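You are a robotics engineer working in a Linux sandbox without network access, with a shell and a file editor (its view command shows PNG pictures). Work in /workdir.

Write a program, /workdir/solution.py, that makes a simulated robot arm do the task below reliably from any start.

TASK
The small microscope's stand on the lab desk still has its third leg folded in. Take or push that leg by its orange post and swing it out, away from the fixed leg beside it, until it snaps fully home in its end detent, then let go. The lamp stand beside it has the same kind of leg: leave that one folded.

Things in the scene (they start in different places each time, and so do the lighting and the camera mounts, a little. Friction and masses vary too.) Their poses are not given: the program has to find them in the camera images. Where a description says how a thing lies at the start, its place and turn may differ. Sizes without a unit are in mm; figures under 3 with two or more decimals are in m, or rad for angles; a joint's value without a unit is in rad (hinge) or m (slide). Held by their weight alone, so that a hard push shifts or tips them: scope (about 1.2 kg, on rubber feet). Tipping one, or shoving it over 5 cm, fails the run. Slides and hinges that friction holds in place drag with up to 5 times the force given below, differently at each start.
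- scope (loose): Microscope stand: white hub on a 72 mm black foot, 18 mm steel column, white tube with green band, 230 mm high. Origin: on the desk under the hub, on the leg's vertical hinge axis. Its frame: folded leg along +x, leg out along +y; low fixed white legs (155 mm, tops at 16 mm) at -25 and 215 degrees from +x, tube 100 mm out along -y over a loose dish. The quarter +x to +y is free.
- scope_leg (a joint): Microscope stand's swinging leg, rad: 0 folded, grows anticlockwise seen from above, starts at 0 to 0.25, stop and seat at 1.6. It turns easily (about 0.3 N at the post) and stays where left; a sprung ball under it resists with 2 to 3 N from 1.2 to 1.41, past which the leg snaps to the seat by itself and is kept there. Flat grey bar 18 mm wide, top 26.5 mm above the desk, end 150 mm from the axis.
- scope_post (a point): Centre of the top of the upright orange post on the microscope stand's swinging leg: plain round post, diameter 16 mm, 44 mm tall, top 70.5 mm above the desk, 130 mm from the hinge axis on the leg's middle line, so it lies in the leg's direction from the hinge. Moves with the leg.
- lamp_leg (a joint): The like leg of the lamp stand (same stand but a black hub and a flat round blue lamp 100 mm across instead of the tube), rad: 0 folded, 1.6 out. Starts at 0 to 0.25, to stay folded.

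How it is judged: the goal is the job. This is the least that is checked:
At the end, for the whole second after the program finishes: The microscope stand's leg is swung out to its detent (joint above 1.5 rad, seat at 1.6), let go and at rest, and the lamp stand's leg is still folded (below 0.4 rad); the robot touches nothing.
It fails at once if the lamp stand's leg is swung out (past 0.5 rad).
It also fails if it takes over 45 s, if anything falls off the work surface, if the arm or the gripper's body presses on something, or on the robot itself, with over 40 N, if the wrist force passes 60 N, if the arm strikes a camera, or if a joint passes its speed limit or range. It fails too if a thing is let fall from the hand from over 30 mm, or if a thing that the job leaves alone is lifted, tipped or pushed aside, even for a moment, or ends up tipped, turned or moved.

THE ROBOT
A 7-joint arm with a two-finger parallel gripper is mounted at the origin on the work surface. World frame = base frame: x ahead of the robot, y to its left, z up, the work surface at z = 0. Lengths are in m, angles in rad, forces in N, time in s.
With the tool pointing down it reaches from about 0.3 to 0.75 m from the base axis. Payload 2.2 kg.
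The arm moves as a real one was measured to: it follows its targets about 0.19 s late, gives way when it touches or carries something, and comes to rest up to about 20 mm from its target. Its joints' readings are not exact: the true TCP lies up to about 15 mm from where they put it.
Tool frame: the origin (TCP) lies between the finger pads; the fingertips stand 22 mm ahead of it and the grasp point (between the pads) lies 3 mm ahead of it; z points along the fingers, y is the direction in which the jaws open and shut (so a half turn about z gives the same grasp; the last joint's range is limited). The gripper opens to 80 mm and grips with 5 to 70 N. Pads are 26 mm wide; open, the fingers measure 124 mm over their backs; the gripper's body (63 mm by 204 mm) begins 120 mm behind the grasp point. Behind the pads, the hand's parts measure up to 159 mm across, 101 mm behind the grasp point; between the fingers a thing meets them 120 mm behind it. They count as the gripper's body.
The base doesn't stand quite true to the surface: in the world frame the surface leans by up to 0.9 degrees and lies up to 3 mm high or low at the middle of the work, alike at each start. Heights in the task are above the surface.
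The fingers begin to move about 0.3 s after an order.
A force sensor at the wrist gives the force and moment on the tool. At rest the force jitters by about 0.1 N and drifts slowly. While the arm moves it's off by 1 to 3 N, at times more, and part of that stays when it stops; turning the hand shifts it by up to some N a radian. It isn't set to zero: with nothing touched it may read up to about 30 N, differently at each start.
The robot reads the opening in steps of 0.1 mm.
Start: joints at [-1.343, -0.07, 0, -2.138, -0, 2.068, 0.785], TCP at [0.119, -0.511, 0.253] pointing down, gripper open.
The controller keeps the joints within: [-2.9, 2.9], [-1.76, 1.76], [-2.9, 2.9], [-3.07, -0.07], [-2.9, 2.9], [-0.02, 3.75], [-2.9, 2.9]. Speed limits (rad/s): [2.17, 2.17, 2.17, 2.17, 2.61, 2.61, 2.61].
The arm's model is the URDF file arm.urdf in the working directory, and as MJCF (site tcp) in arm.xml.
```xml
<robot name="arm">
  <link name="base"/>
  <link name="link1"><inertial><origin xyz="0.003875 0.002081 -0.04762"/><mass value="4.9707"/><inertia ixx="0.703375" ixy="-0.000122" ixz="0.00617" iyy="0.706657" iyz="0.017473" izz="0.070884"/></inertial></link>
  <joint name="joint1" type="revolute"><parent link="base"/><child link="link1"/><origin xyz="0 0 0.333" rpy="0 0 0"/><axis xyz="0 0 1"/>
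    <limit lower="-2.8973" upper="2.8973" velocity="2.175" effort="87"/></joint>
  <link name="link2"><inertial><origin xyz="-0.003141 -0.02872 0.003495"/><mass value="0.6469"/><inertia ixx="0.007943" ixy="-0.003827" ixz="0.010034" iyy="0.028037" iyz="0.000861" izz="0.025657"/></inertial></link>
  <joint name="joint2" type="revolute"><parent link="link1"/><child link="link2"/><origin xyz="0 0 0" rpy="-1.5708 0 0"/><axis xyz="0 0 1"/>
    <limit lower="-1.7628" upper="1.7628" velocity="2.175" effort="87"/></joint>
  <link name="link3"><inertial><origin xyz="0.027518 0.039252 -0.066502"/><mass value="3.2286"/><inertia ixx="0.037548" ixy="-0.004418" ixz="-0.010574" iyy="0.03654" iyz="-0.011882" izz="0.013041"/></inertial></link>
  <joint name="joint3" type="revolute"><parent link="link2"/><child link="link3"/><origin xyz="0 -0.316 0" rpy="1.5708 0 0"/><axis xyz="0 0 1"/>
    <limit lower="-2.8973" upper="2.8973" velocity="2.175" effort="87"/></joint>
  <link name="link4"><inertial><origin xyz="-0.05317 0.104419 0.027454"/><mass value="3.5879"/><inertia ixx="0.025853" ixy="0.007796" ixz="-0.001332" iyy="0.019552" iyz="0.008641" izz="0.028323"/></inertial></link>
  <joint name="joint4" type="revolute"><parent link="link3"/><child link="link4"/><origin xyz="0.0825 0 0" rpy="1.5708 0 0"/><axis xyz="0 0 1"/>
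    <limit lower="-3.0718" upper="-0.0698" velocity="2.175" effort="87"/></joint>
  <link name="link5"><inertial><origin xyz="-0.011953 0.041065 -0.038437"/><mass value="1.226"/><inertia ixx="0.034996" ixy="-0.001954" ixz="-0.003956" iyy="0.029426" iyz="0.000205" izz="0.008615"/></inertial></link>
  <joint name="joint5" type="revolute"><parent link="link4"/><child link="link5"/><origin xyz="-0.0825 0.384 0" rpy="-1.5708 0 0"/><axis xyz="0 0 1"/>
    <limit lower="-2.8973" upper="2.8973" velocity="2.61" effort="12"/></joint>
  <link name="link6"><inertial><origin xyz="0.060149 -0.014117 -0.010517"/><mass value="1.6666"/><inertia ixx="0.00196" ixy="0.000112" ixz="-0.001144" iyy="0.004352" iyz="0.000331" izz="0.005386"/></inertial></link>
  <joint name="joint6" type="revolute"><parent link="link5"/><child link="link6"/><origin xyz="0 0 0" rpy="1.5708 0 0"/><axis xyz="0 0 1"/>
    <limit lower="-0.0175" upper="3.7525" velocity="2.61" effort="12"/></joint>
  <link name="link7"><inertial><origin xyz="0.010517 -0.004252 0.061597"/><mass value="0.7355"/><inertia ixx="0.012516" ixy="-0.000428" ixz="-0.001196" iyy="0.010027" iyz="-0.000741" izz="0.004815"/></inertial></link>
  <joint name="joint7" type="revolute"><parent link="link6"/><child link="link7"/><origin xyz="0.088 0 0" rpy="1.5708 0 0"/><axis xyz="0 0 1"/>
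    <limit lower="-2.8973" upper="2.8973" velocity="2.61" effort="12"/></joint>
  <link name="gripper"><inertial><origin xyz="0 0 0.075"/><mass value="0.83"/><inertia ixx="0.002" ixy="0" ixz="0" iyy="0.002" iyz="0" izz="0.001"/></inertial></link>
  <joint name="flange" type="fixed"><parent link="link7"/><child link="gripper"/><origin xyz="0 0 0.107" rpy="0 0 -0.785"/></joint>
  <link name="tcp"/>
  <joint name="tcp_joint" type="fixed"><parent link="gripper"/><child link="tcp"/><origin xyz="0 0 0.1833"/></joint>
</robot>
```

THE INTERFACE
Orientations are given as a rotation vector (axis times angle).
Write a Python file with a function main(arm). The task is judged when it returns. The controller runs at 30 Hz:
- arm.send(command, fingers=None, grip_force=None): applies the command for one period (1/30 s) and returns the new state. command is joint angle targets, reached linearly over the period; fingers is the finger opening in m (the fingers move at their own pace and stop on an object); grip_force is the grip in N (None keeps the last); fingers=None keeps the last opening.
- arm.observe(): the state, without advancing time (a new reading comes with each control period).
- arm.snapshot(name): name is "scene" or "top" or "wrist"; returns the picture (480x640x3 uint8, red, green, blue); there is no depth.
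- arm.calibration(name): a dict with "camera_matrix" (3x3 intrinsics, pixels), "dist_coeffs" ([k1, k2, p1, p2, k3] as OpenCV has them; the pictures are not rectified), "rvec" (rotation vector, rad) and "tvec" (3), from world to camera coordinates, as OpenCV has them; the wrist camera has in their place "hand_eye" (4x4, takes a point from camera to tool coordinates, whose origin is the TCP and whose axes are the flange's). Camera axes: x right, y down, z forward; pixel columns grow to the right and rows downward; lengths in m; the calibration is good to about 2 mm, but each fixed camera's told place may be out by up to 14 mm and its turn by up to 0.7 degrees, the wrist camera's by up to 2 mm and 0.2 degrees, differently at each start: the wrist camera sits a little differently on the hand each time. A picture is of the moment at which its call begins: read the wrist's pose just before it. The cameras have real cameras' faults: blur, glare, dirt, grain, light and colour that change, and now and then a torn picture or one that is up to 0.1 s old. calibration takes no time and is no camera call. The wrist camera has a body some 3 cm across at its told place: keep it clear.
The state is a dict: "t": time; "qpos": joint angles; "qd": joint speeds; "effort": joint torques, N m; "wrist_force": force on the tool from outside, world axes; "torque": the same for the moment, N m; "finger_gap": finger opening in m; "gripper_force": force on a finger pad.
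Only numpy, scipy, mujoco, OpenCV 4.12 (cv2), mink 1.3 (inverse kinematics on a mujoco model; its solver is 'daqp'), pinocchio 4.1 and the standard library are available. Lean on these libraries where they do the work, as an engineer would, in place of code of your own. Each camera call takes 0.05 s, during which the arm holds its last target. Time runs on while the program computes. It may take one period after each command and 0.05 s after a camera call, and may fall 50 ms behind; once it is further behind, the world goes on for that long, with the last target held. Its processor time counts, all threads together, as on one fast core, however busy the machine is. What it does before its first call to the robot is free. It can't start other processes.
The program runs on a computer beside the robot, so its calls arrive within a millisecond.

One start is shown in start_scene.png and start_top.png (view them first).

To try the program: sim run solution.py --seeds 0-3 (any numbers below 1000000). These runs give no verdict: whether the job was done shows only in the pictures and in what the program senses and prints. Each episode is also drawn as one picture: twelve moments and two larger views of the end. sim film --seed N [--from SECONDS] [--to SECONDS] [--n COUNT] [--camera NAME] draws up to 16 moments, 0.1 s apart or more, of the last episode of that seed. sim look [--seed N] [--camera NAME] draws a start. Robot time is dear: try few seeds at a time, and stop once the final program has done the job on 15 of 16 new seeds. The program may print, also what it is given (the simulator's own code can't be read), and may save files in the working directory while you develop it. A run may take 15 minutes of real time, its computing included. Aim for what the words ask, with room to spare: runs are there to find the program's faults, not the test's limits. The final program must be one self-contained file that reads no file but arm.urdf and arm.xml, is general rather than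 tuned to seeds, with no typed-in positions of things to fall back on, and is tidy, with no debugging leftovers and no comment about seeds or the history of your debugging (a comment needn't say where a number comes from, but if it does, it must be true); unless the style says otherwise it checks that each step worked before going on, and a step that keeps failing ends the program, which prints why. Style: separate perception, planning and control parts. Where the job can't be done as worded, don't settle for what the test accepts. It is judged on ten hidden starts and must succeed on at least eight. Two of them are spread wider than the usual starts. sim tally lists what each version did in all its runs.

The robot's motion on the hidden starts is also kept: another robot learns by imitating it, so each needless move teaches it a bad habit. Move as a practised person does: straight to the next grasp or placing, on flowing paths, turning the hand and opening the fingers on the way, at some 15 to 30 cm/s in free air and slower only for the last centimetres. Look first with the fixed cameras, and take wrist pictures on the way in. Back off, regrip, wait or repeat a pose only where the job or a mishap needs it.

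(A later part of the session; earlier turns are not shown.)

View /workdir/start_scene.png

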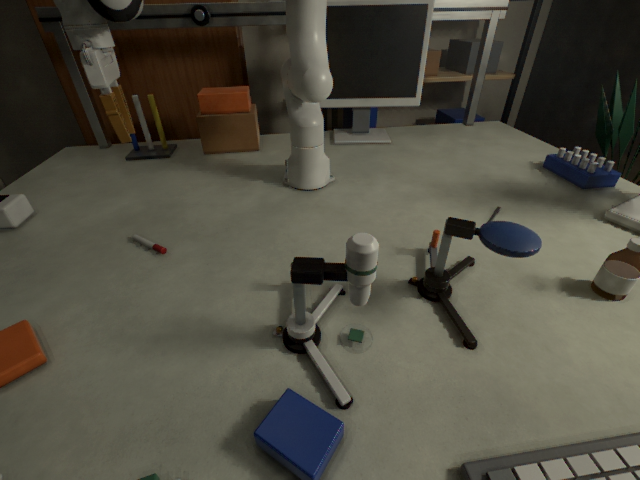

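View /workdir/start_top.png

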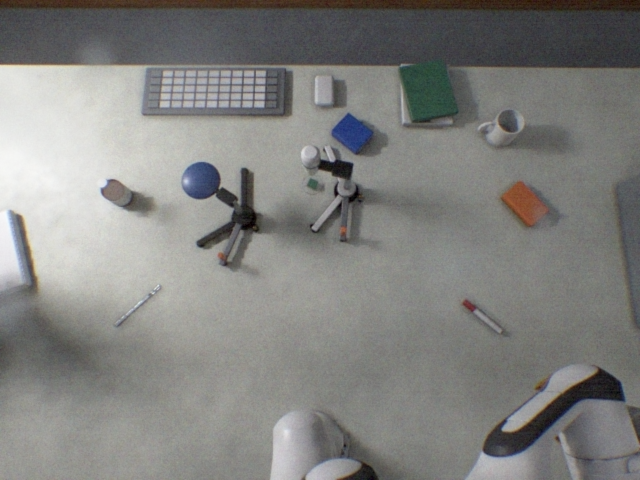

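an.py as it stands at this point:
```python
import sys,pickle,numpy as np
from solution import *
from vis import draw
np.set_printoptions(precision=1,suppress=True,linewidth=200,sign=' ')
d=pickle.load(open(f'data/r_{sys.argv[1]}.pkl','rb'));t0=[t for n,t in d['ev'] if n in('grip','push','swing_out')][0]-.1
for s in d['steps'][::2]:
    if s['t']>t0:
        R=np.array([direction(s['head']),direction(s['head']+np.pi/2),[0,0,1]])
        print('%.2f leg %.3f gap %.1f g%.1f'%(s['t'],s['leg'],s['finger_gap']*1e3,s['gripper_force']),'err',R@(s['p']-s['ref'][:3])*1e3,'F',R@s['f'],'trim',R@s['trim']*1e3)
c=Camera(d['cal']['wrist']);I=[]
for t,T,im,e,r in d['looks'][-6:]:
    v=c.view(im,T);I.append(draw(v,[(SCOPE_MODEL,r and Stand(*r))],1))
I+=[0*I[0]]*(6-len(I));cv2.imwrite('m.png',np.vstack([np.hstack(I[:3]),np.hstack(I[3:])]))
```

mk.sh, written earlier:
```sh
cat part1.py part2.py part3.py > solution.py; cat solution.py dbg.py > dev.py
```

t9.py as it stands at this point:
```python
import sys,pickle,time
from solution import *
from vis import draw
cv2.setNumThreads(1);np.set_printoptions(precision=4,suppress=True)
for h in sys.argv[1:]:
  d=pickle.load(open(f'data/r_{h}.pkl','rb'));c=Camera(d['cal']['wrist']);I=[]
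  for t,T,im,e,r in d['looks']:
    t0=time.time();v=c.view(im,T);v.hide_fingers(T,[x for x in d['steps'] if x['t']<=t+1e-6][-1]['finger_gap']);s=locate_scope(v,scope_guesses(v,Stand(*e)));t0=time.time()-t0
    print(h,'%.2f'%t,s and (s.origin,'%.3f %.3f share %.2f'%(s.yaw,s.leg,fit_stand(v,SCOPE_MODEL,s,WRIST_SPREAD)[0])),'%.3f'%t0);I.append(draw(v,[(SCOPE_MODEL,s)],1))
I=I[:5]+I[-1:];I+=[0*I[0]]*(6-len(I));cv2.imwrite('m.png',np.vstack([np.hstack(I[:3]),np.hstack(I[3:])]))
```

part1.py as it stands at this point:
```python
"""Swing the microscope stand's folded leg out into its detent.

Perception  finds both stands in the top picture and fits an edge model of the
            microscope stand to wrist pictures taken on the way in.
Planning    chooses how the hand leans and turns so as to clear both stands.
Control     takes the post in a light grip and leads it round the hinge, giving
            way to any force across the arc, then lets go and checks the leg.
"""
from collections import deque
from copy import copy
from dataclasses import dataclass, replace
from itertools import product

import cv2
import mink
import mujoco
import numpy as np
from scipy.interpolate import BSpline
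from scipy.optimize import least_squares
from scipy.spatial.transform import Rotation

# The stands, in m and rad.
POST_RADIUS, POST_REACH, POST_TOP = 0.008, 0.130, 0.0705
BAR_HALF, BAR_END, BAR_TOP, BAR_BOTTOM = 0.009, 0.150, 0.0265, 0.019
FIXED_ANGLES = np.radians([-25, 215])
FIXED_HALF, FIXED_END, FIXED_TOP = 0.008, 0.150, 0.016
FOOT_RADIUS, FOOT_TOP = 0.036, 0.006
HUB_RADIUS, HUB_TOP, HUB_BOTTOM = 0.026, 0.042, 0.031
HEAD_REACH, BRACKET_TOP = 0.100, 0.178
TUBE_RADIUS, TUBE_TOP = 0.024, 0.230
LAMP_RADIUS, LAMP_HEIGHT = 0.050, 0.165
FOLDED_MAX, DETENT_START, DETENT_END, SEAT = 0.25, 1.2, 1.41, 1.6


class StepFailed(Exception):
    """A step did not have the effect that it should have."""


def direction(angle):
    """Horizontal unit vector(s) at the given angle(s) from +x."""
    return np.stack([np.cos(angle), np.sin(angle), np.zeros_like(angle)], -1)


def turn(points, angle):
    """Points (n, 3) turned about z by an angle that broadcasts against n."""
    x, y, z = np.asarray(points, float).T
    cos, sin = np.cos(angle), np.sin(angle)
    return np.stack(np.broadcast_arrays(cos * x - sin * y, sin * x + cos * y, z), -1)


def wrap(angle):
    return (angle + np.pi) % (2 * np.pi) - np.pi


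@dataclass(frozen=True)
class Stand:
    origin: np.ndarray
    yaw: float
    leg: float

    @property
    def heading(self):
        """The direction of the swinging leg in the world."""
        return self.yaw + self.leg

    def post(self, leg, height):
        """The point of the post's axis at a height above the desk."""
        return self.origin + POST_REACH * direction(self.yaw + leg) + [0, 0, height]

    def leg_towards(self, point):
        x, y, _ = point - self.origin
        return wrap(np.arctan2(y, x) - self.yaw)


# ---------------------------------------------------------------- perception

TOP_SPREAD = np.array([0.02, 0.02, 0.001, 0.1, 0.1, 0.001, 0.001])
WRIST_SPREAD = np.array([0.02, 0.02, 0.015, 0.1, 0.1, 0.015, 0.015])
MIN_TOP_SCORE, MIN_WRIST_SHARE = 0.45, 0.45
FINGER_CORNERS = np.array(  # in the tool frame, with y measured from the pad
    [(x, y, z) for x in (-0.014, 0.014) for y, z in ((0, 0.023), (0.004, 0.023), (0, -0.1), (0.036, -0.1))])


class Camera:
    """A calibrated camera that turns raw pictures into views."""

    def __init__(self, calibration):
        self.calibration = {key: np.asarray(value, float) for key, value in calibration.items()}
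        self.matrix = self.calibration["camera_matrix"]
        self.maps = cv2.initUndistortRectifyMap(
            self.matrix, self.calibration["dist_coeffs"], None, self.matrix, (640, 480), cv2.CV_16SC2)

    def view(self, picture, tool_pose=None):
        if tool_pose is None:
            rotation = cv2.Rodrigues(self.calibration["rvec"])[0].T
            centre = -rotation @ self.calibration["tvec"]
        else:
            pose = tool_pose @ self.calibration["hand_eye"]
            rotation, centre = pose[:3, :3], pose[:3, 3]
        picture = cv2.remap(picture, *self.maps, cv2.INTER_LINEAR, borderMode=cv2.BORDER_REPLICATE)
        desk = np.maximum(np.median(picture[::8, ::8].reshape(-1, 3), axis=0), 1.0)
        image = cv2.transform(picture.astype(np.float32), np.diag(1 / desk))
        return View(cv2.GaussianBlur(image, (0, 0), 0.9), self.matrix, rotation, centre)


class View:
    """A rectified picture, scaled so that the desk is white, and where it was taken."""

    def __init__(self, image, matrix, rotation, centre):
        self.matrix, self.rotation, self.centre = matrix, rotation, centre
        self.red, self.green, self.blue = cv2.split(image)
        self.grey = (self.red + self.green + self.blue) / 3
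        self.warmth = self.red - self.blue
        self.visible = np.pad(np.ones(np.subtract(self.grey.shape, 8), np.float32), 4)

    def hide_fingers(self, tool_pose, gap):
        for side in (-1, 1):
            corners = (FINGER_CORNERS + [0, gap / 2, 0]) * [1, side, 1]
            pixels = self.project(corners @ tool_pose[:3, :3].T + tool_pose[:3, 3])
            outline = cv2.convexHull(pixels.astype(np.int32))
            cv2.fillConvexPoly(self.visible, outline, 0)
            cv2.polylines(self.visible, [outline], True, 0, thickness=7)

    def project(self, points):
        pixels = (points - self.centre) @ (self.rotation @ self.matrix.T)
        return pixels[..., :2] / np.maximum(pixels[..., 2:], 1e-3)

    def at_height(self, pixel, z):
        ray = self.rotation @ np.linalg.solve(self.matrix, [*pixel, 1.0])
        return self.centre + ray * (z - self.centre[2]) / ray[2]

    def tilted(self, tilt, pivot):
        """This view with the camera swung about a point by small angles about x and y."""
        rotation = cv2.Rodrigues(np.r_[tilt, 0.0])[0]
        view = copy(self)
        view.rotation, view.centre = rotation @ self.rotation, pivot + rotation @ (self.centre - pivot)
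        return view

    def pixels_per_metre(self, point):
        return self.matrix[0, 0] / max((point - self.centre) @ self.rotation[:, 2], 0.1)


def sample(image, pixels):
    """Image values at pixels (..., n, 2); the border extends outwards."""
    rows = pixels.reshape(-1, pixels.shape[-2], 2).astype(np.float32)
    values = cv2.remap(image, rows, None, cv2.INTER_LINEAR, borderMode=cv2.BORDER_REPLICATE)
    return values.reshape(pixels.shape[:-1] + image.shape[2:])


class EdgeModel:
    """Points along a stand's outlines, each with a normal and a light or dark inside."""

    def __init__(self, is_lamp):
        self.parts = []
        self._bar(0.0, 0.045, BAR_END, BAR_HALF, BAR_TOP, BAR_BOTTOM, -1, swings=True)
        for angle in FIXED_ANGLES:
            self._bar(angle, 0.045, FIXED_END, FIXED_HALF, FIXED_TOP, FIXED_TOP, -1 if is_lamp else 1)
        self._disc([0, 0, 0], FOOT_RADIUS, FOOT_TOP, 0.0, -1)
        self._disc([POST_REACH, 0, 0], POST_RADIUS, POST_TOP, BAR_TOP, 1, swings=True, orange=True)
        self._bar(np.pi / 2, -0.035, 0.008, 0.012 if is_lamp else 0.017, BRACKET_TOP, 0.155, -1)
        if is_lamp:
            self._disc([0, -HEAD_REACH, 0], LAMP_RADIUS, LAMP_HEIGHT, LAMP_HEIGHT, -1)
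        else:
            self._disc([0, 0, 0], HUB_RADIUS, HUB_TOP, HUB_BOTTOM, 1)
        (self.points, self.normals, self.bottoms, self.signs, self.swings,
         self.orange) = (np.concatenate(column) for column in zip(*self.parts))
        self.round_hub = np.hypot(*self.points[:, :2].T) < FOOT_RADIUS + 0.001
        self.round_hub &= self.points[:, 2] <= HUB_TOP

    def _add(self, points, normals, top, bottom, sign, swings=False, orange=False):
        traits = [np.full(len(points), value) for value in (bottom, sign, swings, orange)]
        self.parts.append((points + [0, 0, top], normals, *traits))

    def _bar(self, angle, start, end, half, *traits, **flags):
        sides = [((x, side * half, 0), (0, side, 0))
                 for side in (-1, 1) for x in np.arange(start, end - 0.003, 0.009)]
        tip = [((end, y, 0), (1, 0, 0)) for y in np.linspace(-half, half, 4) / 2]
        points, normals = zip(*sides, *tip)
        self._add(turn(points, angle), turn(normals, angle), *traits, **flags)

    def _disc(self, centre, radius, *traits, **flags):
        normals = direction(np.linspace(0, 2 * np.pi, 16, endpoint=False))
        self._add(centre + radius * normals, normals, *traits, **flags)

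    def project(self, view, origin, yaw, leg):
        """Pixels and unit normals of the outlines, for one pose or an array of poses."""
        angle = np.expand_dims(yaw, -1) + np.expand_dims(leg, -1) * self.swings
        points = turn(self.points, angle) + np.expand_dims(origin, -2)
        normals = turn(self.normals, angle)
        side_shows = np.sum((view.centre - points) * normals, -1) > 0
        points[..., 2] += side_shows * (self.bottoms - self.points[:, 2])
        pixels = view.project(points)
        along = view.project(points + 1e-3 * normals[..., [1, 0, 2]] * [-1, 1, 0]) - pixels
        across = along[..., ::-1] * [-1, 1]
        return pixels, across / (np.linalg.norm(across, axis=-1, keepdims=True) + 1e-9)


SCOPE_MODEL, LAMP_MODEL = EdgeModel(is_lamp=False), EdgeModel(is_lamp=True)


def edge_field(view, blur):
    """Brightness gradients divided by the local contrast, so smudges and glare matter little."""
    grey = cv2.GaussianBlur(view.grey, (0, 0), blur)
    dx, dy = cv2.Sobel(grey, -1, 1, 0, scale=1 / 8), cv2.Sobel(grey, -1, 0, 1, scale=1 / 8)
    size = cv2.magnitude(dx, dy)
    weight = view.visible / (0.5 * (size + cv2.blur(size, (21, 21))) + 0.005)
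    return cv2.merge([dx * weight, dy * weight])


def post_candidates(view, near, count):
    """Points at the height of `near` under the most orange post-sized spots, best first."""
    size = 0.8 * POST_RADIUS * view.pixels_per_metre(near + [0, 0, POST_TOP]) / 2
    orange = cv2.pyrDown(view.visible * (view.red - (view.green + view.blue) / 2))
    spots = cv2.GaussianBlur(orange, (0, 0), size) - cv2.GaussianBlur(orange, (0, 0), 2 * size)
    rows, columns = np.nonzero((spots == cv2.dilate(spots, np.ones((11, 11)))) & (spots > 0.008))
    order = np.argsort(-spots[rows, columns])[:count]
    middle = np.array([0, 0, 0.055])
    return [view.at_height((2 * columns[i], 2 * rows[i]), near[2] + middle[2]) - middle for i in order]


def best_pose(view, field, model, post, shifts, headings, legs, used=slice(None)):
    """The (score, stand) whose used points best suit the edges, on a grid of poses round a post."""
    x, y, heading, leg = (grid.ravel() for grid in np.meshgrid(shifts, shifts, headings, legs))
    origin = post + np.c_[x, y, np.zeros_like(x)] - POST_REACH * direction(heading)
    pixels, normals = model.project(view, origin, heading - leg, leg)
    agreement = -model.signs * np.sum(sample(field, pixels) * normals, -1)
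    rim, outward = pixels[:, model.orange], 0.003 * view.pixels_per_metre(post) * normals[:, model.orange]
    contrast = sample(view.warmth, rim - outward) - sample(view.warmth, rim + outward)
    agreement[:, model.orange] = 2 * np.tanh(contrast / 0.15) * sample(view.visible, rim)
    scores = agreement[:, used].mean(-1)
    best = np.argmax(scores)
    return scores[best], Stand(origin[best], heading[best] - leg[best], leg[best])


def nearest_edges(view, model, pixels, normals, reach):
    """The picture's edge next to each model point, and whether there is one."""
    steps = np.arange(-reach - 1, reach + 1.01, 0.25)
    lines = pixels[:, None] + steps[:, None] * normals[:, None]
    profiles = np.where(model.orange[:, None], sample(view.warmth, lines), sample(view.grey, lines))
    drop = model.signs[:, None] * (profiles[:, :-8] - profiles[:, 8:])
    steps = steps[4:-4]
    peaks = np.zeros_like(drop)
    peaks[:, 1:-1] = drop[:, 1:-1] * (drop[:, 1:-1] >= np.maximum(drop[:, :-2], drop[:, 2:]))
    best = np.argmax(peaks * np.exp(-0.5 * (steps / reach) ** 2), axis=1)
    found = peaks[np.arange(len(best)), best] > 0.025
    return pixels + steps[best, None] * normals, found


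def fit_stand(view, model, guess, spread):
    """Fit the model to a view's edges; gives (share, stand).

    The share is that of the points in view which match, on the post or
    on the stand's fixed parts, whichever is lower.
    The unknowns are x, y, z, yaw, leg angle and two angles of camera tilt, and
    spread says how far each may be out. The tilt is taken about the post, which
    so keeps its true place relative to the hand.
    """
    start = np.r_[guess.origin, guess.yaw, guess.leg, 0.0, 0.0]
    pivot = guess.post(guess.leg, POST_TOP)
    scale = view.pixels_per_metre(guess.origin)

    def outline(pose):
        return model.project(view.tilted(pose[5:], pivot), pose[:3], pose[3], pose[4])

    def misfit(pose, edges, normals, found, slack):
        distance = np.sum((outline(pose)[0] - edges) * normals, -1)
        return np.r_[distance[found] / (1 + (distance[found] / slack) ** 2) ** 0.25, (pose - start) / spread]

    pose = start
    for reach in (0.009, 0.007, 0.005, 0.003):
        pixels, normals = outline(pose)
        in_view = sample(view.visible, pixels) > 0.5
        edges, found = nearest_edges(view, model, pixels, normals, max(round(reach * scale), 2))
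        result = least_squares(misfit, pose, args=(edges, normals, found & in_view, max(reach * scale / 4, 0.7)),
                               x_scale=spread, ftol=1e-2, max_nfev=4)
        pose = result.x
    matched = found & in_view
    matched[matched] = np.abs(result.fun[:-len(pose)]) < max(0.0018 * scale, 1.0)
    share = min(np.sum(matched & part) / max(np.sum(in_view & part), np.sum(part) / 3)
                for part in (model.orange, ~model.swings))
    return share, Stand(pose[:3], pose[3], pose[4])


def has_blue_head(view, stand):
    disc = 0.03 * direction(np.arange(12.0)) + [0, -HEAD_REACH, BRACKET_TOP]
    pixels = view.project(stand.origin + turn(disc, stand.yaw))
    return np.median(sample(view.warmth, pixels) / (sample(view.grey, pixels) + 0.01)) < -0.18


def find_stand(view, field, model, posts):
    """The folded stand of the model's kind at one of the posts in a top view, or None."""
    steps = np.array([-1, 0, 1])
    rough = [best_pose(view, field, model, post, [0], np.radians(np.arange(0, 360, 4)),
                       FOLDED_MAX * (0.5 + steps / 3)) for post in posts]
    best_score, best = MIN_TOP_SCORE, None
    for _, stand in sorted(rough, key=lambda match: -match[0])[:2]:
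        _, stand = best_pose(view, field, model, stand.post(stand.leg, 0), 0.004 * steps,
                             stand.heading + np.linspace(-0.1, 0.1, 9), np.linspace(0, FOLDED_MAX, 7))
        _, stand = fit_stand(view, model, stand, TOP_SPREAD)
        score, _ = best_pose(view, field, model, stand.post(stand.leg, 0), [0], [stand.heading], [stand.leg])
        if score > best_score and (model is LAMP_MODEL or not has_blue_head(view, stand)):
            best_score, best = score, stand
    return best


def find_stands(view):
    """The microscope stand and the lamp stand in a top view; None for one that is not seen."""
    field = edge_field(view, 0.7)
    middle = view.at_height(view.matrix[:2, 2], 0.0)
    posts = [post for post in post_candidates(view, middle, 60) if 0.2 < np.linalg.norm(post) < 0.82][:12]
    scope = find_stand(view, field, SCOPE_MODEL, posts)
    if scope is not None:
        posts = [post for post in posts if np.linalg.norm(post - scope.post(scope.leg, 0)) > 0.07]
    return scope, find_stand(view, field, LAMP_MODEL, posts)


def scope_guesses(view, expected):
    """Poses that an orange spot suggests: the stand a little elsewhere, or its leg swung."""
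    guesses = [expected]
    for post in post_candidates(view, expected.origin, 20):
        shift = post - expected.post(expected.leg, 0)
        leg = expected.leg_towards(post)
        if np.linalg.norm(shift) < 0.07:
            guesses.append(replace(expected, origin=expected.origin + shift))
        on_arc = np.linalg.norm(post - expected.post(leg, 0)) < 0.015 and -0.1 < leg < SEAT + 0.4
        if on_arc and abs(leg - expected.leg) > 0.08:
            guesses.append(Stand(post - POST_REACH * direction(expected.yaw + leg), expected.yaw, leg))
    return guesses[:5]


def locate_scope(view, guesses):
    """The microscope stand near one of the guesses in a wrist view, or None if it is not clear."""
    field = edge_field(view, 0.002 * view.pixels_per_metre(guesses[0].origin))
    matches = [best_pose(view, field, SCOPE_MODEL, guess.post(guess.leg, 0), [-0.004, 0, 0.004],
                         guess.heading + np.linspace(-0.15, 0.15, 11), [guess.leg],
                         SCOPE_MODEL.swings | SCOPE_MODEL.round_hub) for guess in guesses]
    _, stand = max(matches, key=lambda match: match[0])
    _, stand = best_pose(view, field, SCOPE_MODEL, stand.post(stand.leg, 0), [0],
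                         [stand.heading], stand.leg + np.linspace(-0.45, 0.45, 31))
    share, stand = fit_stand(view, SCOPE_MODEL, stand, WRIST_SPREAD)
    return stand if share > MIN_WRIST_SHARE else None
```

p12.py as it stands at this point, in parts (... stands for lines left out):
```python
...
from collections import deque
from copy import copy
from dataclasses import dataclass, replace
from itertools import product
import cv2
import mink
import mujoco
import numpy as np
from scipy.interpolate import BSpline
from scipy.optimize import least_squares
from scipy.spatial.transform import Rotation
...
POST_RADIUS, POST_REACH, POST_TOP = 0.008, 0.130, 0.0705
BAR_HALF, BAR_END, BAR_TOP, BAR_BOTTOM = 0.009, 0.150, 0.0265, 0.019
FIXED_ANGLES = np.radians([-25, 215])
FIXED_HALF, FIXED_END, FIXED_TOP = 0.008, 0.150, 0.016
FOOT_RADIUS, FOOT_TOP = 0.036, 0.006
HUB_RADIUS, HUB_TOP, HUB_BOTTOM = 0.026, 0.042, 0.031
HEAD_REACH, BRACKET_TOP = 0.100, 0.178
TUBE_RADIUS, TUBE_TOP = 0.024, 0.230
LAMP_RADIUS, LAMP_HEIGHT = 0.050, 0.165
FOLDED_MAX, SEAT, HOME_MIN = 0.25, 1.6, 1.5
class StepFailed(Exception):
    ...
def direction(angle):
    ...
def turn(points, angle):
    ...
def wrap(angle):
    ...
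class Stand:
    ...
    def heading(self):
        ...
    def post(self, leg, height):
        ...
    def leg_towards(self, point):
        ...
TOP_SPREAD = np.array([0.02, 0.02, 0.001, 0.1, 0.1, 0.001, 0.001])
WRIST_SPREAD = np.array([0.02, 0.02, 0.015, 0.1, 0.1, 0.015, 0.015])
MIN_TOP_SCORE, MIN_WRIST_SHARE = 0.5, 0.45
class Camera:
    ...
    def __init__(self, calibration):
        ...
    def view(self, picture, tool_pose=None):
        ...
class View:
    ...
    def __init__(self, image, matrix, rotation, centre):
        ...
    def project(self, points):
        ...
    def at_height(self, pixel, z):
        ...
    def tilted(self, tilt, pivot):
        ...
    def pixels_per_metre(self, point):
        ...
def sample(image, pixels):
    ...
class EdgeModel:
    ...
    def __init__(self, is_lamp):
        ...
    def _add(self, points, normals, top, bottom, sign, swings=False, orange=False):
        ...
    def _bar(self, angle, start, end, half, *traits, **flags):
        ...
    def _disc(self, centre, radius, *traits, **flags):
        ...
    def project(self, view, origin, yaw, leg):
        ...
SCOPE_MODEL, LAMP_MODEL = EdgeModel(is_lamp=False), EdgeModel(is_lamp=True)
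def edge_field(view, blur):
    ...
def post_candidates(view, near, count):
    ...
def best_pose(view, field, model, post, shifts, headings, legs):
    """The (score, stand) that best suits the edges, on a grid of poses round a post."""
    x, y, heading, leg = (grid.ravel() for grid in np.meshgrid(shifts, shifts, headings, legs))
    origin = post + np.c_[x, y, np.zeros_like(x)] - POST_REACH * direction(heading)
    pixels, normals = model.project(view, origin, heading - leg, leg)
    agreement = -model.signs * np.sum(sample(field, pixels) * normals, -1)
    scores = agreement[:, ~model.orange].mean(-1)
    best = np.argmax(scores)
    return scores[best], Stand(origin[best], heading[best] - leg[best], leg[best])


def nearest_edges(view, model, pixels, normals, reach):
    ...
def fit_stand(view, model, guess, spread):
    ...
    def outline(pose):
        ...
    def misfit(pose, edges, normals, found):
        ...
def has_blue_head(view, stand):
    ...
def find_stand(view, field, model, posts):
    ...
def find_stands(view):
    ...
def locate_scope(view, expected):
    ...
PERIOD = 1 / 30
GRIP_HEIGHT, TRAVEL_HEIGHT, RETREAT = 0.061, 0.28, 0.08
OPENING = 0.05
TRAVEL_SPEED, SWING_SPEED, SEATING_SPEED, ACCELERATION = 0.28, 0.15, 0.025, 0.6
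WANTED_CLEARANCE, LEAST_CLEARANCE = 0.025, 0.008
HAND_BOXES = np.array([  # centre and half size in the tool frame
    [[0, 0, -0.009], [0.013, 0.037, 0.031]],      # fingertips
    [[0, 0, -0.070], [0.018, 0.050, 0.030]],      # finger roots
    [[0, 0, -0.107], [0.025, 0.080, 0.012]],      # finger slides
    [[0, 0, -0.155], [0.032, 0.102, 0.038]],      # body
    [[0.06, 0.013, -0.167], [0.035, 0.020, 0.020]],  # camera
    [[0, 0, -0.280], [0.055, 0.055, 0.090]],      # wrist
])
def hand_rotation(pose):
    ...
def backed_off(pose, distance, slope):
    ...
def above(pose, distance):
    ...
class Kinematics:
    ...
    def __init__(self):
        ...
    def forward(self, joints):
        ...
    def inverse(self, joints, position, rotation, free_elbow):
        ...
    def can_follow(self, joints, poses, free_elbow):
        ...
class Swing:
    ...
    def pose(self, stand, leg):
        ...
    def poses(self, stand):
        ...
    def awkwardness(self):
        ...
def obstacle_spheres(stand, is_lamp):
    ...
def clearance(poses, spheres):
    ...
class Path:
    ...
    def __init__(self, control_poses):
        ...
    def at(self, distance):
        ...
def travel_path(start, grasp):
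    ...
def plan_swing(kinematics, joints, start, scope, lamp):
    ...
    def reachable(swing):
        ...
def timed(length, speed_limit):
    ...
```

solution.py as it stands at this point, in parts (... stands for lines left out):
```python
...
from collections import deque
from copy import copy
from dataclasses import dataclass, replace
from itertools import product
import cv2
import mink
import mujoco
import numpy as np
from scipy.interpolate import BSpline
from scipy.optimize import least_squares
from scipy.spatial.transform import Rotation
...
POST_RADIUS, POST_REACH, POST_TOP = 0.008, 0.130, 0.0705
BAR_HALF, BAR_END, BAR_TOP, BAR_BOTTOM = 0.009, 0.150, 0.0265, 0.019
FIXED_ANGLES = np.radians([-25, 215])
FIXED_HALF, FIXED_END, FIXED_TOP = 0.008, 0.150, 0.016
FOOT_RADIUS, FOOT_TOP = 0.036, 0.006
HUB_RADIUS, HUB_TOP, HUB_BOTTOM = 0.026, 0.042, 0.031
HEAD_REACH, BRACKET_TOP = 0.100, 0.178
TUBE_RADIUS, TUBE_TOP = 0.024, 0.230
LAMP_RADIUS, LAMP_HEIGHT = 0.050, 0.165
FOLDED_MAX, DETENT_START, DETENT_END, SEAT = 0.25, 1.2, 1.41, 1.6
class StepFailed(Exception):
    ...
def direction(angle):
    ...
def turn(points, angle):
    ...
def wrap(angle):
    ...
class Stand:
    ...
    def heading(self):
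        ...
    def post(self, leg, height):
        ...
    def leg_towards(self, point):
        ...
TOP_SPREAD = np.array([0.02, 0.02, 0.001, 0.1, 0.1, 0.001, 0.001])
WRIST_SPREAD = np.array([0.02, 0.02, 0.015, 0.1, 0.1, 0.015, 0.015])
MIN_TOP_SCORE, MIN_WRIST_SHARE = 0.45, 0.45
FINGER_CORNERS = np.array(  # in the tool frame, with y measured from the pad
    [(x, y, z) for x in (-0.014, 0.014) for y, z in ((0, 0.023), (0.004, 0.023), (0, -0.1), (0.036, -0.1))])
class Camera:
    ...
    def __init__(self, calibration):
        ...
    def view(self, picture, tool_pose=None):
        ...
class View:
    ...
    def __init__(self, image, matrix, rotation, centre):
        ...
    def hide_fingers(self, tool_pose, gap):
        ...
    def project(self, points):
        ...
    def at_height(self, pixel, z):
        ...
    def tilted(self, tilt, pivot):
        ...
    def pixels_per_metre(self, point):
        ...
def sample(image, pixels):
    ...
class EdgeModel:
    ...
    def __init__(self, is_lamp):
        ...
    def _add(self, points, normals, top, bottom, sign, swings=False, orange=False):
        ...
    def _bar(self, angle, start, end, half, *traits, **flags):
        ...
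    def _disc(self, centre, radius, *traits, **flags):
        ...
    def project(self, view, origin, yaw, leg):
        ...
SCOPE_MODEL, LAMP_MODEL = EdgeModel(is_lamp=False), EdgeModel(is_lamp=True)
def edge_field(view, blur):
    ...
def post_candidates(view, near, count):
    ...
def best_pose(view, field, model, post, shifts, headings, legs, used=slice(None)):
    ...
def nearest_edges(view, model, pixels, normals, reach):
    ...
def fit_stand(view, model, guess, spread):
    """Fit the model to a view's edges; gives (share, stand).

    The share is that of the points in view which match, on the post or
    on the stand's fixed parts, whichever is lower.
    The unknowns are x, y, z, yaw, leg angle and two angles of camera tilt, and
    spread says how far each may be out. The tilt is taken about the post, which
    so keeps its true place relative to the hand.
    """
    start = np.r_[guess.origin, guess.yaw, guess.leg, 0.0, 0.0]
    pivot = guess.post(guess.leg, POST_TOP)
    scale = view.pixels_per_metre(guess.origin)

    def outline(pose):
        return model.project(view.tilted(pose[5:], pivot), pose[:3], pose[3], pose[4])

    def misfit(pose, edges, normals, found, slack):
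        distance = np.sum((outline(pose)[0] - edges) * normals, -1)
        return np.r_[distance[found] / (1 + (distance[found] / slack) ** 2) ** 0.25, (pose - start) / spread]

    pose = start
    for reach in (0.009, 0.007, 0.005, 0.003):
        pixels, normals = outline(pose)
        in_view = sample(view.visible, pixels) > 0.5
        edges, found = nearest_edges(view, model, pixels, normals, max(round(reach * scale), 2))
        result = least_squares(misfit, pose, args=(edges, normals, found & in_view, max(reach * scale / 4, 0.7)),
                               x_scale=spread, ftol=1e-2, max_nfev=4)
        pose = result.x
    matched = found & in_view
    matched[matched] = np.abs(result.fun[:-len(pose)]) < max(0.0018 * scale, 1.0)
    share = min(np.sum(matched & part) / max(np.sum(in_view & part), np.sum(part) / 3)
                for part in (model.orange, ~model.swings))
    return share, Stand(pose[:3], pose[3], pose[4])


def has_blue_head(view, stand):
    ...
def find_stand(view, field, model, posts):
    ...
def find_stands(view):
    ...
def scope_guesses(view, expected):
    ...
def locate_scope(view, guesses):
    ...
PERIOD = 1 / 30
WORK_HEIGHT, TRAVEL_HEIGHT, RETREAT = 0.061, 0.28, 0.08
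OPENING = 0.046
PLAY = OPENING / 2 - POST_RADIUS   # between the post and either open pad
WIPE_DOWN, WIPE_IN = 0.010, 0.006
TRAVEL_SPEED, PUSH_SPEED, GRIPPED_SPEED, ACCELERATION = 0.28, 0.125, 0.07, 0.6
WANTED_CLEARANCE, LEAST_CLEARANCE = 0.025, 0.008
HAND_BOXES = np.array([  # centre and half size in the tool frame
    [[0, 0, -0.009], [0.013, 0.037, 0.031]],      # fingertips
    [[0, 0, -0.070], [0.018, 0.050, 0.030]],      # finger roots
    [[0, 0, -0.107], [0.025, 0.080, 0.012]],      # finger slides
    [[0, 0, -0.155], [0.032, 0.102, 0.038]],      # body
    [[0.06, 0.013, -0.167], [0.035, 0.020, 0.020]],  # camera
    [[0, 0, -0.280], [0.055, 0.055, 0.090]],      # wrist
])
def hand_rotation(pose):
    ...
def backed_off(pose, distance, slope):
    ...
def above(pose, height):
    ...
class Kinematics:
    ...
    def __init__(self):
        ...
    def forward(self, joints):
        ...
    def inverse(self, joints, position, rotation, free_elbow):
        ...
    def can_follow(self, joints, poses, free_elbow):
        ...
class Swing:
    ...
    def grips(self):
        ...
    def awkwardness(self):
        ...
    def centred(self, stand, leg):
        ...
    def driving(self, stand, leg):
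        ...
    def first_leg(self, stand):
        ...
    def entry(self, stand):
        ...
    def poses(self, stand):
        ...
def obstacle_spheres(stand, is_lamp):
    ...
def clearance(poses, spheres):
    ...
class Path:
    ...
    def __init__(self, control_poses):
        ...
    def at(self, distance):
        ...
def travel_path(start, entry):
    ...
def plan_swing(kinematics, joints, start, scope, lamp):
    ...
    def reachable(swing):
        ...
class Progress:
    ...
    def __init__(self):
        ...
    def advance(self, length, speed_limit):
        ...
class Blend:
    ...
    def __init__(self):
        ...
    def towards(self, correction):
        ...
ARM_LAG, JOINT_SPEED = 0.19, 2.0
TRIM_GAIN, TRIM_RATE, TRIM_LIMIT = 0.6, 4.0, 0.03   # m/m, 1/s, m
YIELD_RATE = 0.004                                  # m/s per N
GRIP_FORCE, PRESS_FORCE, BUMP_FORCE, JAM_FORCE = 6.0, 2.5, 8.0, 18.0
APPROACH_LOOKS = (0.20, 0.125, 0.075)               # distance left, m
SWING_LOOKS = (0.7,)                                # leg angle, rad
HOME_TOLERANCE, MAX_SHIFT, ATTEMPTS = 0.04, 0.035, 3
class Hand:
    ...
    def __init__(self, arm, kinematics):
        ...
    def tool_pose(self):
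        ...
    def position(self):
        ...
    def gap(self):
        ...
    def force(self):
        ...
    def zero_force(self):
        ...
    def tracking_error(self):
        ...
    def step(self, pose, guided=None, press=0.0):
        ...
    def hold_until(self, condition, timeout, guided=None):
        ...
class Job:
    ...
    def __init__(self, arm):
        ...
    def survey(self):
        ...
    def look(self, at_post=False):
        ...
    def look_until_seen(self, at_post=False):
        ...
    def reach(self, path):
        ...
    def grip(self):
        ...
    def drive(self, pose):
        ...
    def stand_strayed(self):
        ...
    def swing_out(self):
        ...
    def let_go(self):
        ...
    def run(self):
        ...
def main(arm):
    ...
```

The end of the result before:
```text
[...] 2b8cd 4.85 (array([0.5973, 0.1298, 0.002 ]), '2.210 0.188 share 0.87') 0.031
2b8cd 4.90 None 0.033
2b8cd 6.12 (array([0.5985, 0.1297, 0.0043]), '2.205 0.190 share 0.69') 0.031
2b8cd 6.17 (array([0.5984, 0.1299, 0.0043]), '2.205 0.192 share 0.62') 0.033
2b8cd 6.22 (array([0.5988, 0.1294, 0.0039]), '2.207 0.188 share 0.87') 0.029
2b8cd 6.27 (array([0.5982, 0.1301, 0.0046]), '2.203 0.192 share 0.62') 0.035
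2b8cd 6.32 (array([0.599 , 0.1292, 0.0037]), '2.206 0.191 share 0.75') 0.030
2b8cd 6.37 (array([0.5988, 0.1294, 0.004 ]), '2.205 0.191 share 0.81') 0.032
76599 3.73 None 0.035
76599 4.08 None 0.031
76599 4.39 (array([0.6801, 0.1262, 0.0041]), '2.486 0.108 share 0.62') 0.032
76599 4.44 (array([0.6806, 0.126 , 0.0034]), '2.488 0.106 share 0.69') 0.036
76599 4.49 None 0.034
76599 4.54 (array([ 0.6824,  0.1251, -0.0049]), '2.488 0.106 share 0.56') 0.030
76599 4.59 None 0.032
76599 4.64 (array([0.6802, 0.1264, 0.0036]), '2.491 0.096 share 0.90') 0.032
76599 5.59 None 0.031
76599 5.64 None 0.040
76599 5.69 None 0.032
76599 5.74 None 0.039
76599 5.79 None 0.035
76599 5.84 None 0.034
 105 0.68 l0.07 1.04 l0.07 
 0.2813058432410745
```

```bash
cd /workdir; sed 's/^    return share, Stand/    print(np.round(pose,3),[round(float(np.sum(matched\&p)\/max(1,np.sum(in_view\&p))),2) for p in (model.orange,~model.swings,model.swings)],np.sum((edges-outline(pose)[0])*normals,-1)[model.orange].round(0))\n&/' solution.py > sol_v.py; sed 's/from solution/from sol_v/; s/^    print(h.*;I.app/    I.app/' t9.py > t9v.py; sed -i 's/suppress=True/suppress=True,linewidth=200/' t9v.py; python3 t9v.py 2b8cd 76599
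```

```text
[0.597 0.126 0.005 2.233 0.167 0.002 0.028] [0.81, 0.5, 0.63] [-2. -2. -2. -2. -2. -1. -1. -0.  0.  0. -0. -0. -0. -0. -1. -1.]
[0.599 0.13  0.004 2.21  0.192 0.027 0.003] [0.75, 0.75, 0.57] [-2. -2. -2. -2. -1. -0. -0.  0.  0. -0. -1. -1. -1. -1. -1. -2.]
[0.598 0.129 0.002 2.207 0.188 0.004 0.011] [0.81, 0.85, 0.56] [-2. -2. -2. -1. -1. -1. -0. -0.  0. -0. -1. -1. -1. -1. -2. -2.]
[0.598 0.129 0.002 2.206 0.189 0.004 0.014] [0.75, 0.86, 0.44] [-2. -2. -2. -1. -1. -1. -0. -0.  0. -0. -0. -0. -0. -1. -2. -2.]
[0.598 0.13  0.002 2.203 0.195 0.002 0.007] [0.81, 0.83, 0.57] [-2. -2. -2. -2. -1. -1. -1. -0.  0.  0. -0. -1. -0. -1. -2. -2.]
[0.597 0.129 0.002 2.207 0.19  0.002 0.012] [1.0, 0.86, 0.69] [-2. -2. -2. -1. -1. -1. -1. -0.  0. -0. -0. -1. -1. -1. -1. -2.]
[0.597 0.13  0.002 2.21  0.188 0.006 0.012] [1.0, 0.86, 0.72] [-2. -2. -2. -1. -1. -1. -1. -0. -0.  0. -1. -1. -1. -1. -1. -2.]
[ 0.577  0.111 -0.     2.218 -0.034  0.023  0.014] [1.0, 0.36, 0.7] [-1. -2. -2. -2. -1. -1. -1. -1. -0. -0. -0.  0. -1. -0. -0. -1.]
[0.598 0.13  0.004 2.205 0.19  0.    0.01 ] [0.75, 0.86, 0.57] [-2. -2. -2. -2. -1. -1. -0. -0.  0. -0. -1. -1. -1. -2. -2. -2.]
[0.598 0.13  0.004 2.205 0.192 0.001 0.011] [0.69, 0.86, 0.55] [-2. -2. -2. -2. -1. -1. -0. -0.  0.  0. -0. -0. -1. -2. -2. -2.]
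[0.599 0.129 0.004 2.207 0.188 0.002 0.01 ] [0.81, 0.87, 0.59] [-2. -2. -2. -2. -1. -1. -1. -0. -0. -1. -0. -0. -1. -1. -2. -2.]
[0.598 0.13  0.005 2.203 0.192 0.002 0.009] [0.62, 0.86, 0.5] [-2. -2. -2. -2. -1. -1. -0. -0.  0.  0. -0. -0. -1. -2. -2. -2.]
[0.599 0.129 0.004 2.206 0.191 0.002 0.011] [0.81, 0.86, 0.59] [-2. -2. -2. -2. -1. -1. -1. -0. -0. -0. -0. -0. -1. -1. -1. -2.]
[0.599 0.129 0.004 2.205 0.191 0.002 0.01 ] [0.81, 0.87, 0.59] [-3. -3. -2. -2. -1. -1. -0. -0. -0. -1. -0. -0. -1. -1. -2. -2.]
[ 0.663  0.102  0.006  2.713 -0.301  0.005 -0.001] [0.43, 0.34, 0.51] [-2. -2. -2. -2. -2. -2. -2. -1. -0.  1.  1.  0.  1.  0. -1. -2.]
[ 0.659  0.099  0.006  2.433 -0.1    0.003 -0.015] [0.62, 0.32, 0.59] [-2. -2. -2. -2. -2. -1. -1.  0.  1.  1.  1.  1.  0. -1. -2. -2.]
[ 0.68   0.126  0.004  2.486  0.108  0.029 -0.012] [0.56, 0.87, 0.37] [-2. -2. -2. -2. -2. -2. -2. -1.  0.  0.  0.  0.  0. -0. -1. -2.]
[ 0.681  0.126  0.003  2.488  0.106  0.028 -0.011] [0.62, 0.86, 0.45] [-2. -2. -2. -2. -2. -2. -2. -1. -0. -0. -0. -0. -0.  0. -1. -2.]
[ 0.681  0.125  0.003  2.489  0.119  0.026 -0.011] [0.31, 0.86, 0.35] [-2. -2. -2. -2. -2. -2. -2. -2. -2. -0.  1.  1. -2. -2.  1. -1.]
[ 0.682  0.125 -0.005  2.488  0.106  0.032 -0.01 ] [0.62, 0.86, 0.39] [-2. -2. -2. -2. -2. -2. -1. -1. -0.  0.  0. -0. -0. -0. -1. -2.]
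[ 0.68   0.127  0.003  2.487  0.112  0.029 -0.01 ] [0.43, 0.89, 0.35] [-2. -2. -2. -2. -2. -2. -2. -1. -0.  0.  1.  1.  1.  1. -1. -2.]
[ 0.68   0.126  0.004  2.491  0.096  0.028 -0.01 ] [0.67, 0.9, 0.59] [-3. -3. -2. -2. -1. -1. -1. -0.  0. -1. -1. -1. -1. -1. -2. -3.]
[ 0.668  0.101 -0.004  1.976  0.403  0.005 -0.024] [0.56, 0.28, 0.52] [-2. -2. -2. -2. -2. -2. -1. -0.  1.  1.  1.  1.  1. -0. -1. -2.]
[ 0.662  0.109  0.002  1.956  0.447  0.011 -0.032] [0.31, 0.38, 0.52] [ 1.  0. -3. -3. -2. -2.  1. -1. -1. -1. -1.  2.  1. -2. -3. -3.]
[ 0.662  0.108 -0.001  1.957  0.438 -0.002 -0.014] [0.25, 0.35, 0.52] [ 0.  1. -2. -2. -2. -2. -0. -2. -2. -2. -2. -2.  1. -2.  0. -2.]
[ 0.669  0.094 -0.01   2.012  0.321  0.013  0.016] [1.0, 0.32, 0.66] [-0.  0. -0. -1. -1. -1. -1. -1. -0. -0. -0. -0. -0. -1. -0. -0.]
[ 0.663  0.107 -0.003  1.958  0.434  0.009 -0.009] [0.38, 0.41, 0.57] [ 0. -0.  1. -2. -2. -2. -0. -2. -2. -2. -2. -2.  1.  1. -0.  0.]
[ 0.669  0.097 -0.009  1.993  0.356  0.016  0.002] [0.88, 0.29, 0.64] [-1. -1. -1. -1. -1. -1. -1. -0. -0.  0.  0.  1. -0. -0. -0.  0.]
```

```bash
cd /workdir; python3 - <<'E'
s=open('part1.py').read()
a=s.index("    matches = [best_pose(view, field, SCOPE_MODEL, guess");b=s.index("    share, stand = fit_stand(view, SCOPE_MODEL")
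s=s[:a]+'''    shifts, turns = [-0.004, 0, 0.004], np.linspace(-0.12, 0.12, 9)

    def search(stand, shifts, heading_turns, leg_turns):
        return best_pose(view, field, SCOPE_MODEL, stand.post(stand.leg, 0), shifts,
                         stand.heading + heading_turns, stand.leg + leg_turns)

    _, stand = max((search(guess, shifts, turns, 0) for guess in guesses), key=lambda match: match[0])
    _, stand = search(stand, 0, turns, np.linspace(-0.39, 0.39, 27))
    _, stand = search(stand, shifts, turns[3:6], turns[3:6])
'''+s[b:]
s=s.replace(", used=slice(None)","").replace("agreement[:, used]","agreement").replace("whose used points best suit","that best suits")
a=s.index("        self.round_hub =");b=s.index("\n    def _add");s=s[:a]+s[b:]
s=s.replace("< max(0.0018 * scale, 1.0)","< max(0.0018 * scale, 1.0) * (1 + 0.5 * model.orange)").replace("= 0.45, 0.45","= 0.52, 0.5")
open('part1.py','w').write(s)
E
sh mk.sh; python3 - <<'E'
import pickle
d=pickle.load(open('/workdir/data/r_push1.pkl','rb'));d['looks']=[(*l[:4],None) for l in d['looks']];pickle.dump(d,open('/workdir/data/r_push1.pkl','wb'))
E
python3 t9.py push1 2b8cd 76599;  for s in 125 121; do sim run dev.py --seeds $s; done; python3 an.py 2b8cd
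```

```text
seed 125: stopped at 0.13 s: the program stopped with an error, or used up its computing time (0.13 s, 0.08 s of it while the program computed)
  peaks (forces smoothed over 0.04 s; joint_speed as a share of its limit): {'wrist_N': 0.04, 'joint_speed': 0.0}
  printed:
    Traceback (most recent call last):
      File "/workdir/dev.py", line 834, in main
        try: _main(_Arm(arm))
             ~~~~~^^^^^^^^^^^
      File "/workdir/dev.py", line 798, in main
        job = Job(arm)
      File "/workdir/dev.py", line 656, in __init__
        self.scope, lamp = self.survey()
                           ~~~~~~~~~~~^^
      File "/workdir/dev.py", line 663, in survey
        scope, lamp = find_stands(self.top.view(self.arm.snapshot("top")))
                      ~~~~~~~~~~~^^^^^^^^^^^^^^^^^^^^^^^^^^^^^^^^^^^^^^^^^
      File "/workdir/dev.py", line 309, in find_stands
        scope = find_stand(view, field, SCOPE_MODEL, posts)
      File "/workdir/dev.py", line 297, in find_stand
        _, stand = fit_stand(view, model, stand, TOP_SPREAD)
                   ~~~~~~~~~^^^^^^^^^^^^^^^^^^^^^^^^^^^^^^^^
      File "/workdir/dev.py", line 276, in fit_stand
        matched[matched] = np.abs(result.fun[:-len(pose)]) < max(0.0018 * scale, 1.0) * (1 + 0.5 * model.orange)
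                           ^^^^^^^^^^^^^^^^^^^^^^^^^^^^^^^^^^^^^^^^^^^^^^^^^^^^^^^^^^^^^^^^^^^^^^^^^^^^^^^^^^^^^
    ValueError: operands could not be broadcast together with shapes (119,) (146,) 
    pad 
    2b8cd 
1 run
seed 121: stopped at 0.14 s: the program stopped with an error, or used up its computing time (0.14 s, 0.09 s of it while the program computed)
  peaks (forces smoothed over 0.04 s; joint_speed as a share of its limit): {'wrist_N': 0.04, 'joint_speed': 0.0}
  printed:
    Traceback (most recent call last):
      File "/workdir/dev.py", line 834, in main
        try: _main(_Arm(arm))
             ~~~~~^^^^^^^^^^^
      File "/workdir/dev.py", line 798, in main
        job = Job(arm)
      File "/workdir/dev.py", line 656, in __init__
        self.scope, lamp = self.survey()
                           ~~~~~~~~~~~^^
      File "/workdir/dev.py", line 663, in survey
        scope, lamp = find_stands(self.top.view(self.arm.snapshot("top")))
                      ~~~~~~~~~~~^^^^^^^^^^^^^^^^^^^^^^^^^^^^^^^^^^^^^^^^^
      File "/workdir/dev.py", line 309, in find_stands
        scope = find_stand(view, field, SCOPE_MODEL, posts)
      File "/workdir/dev.py", line 297, in find_stand
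        _, stand = fit_stand(view, model, stand, TOP_SPREAD)
                   ~~~~~~~~~^^^^^^^^^^^^^^^^^^^^^^^^^^^^^^^^
      File "/workdir/dev.py", line 276, in fit_stand
        matched[matched] = np.abs(result.fun[:-len(pose)]) < max(0.0018 * scale, 1.0) * (1 + 0.5 * model.orange)
                           ^^^^^^^^^^^^^^^^^^^^^^^^^^^^^^^^^^^^^^^^^^^^^^^^^^^^^^^^^^^^^^^^^^^^^^^^^^^^^^^^^^^^^
    ValueError: operands could not be broadcast together with shapes (130,) (146,) 
    pad 
    76599 
1 run
Traceback (most recent call last):
  File "/workdir/t9.py", line 8, in <module>
    t0=time.time();v=c.view(im,T);v.hide_fingers(T,[x for x in d['steps'] if x['t']<=t+1e-6][-1]['finger_gap']);s=locate_scope(v,scope_guesses(v,Stand(*e)));t0=time.time()-t0
                                                                                                                  ~~~~~~~~~~~~^^^^^^^^^^^^^^^^^^^^^^^^^^^^^^
  File "/workdir/solution.py", line 341, in locate_scope
    share, stand = fit_stand(view, SCOPE_MODEL, stand, WRIST_SPREAD)
                   ~~~~~~~~~^^^^^^^^^^^^^^^^^^^^^^^^^^^^^^^^^^^^^^^^
  File "/workdir/solution.py", line 276, in fit_stand
    matched[matched] = np.abs(result.fun[:-len(pose)]) < max(0.0018 * scale, 1.0) * (1 + 0.5 * model.orange)
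                       ^^^^^^^^^^^^^^^^^^^^^^^^^^^^^^^^^^^^^^^^^^^^^^^^^^^^^^^^^^^^^^^^^^^^^^^^^^^^^^^^^^^^^
ValueError: operands could not be broadcast together with shapes (99,) (146,) 
Traceback (most recent call last):
  File "/workdir/an.py", line 5, in <module>
    d=pickle.load(open(f'data/r_{sys.argv[1]}.pkl','rb'));t0=[t for n,t in d['ev'] if n in('grip','push','swing_out')][0]-.1
                                                             ~~~~~~~~~~~~~~~~~~~~~~~~~~~~~~~~~~~~~~~~~~~~~~~~~~~~~~~~~^^^
IndexError: list index out of range
```

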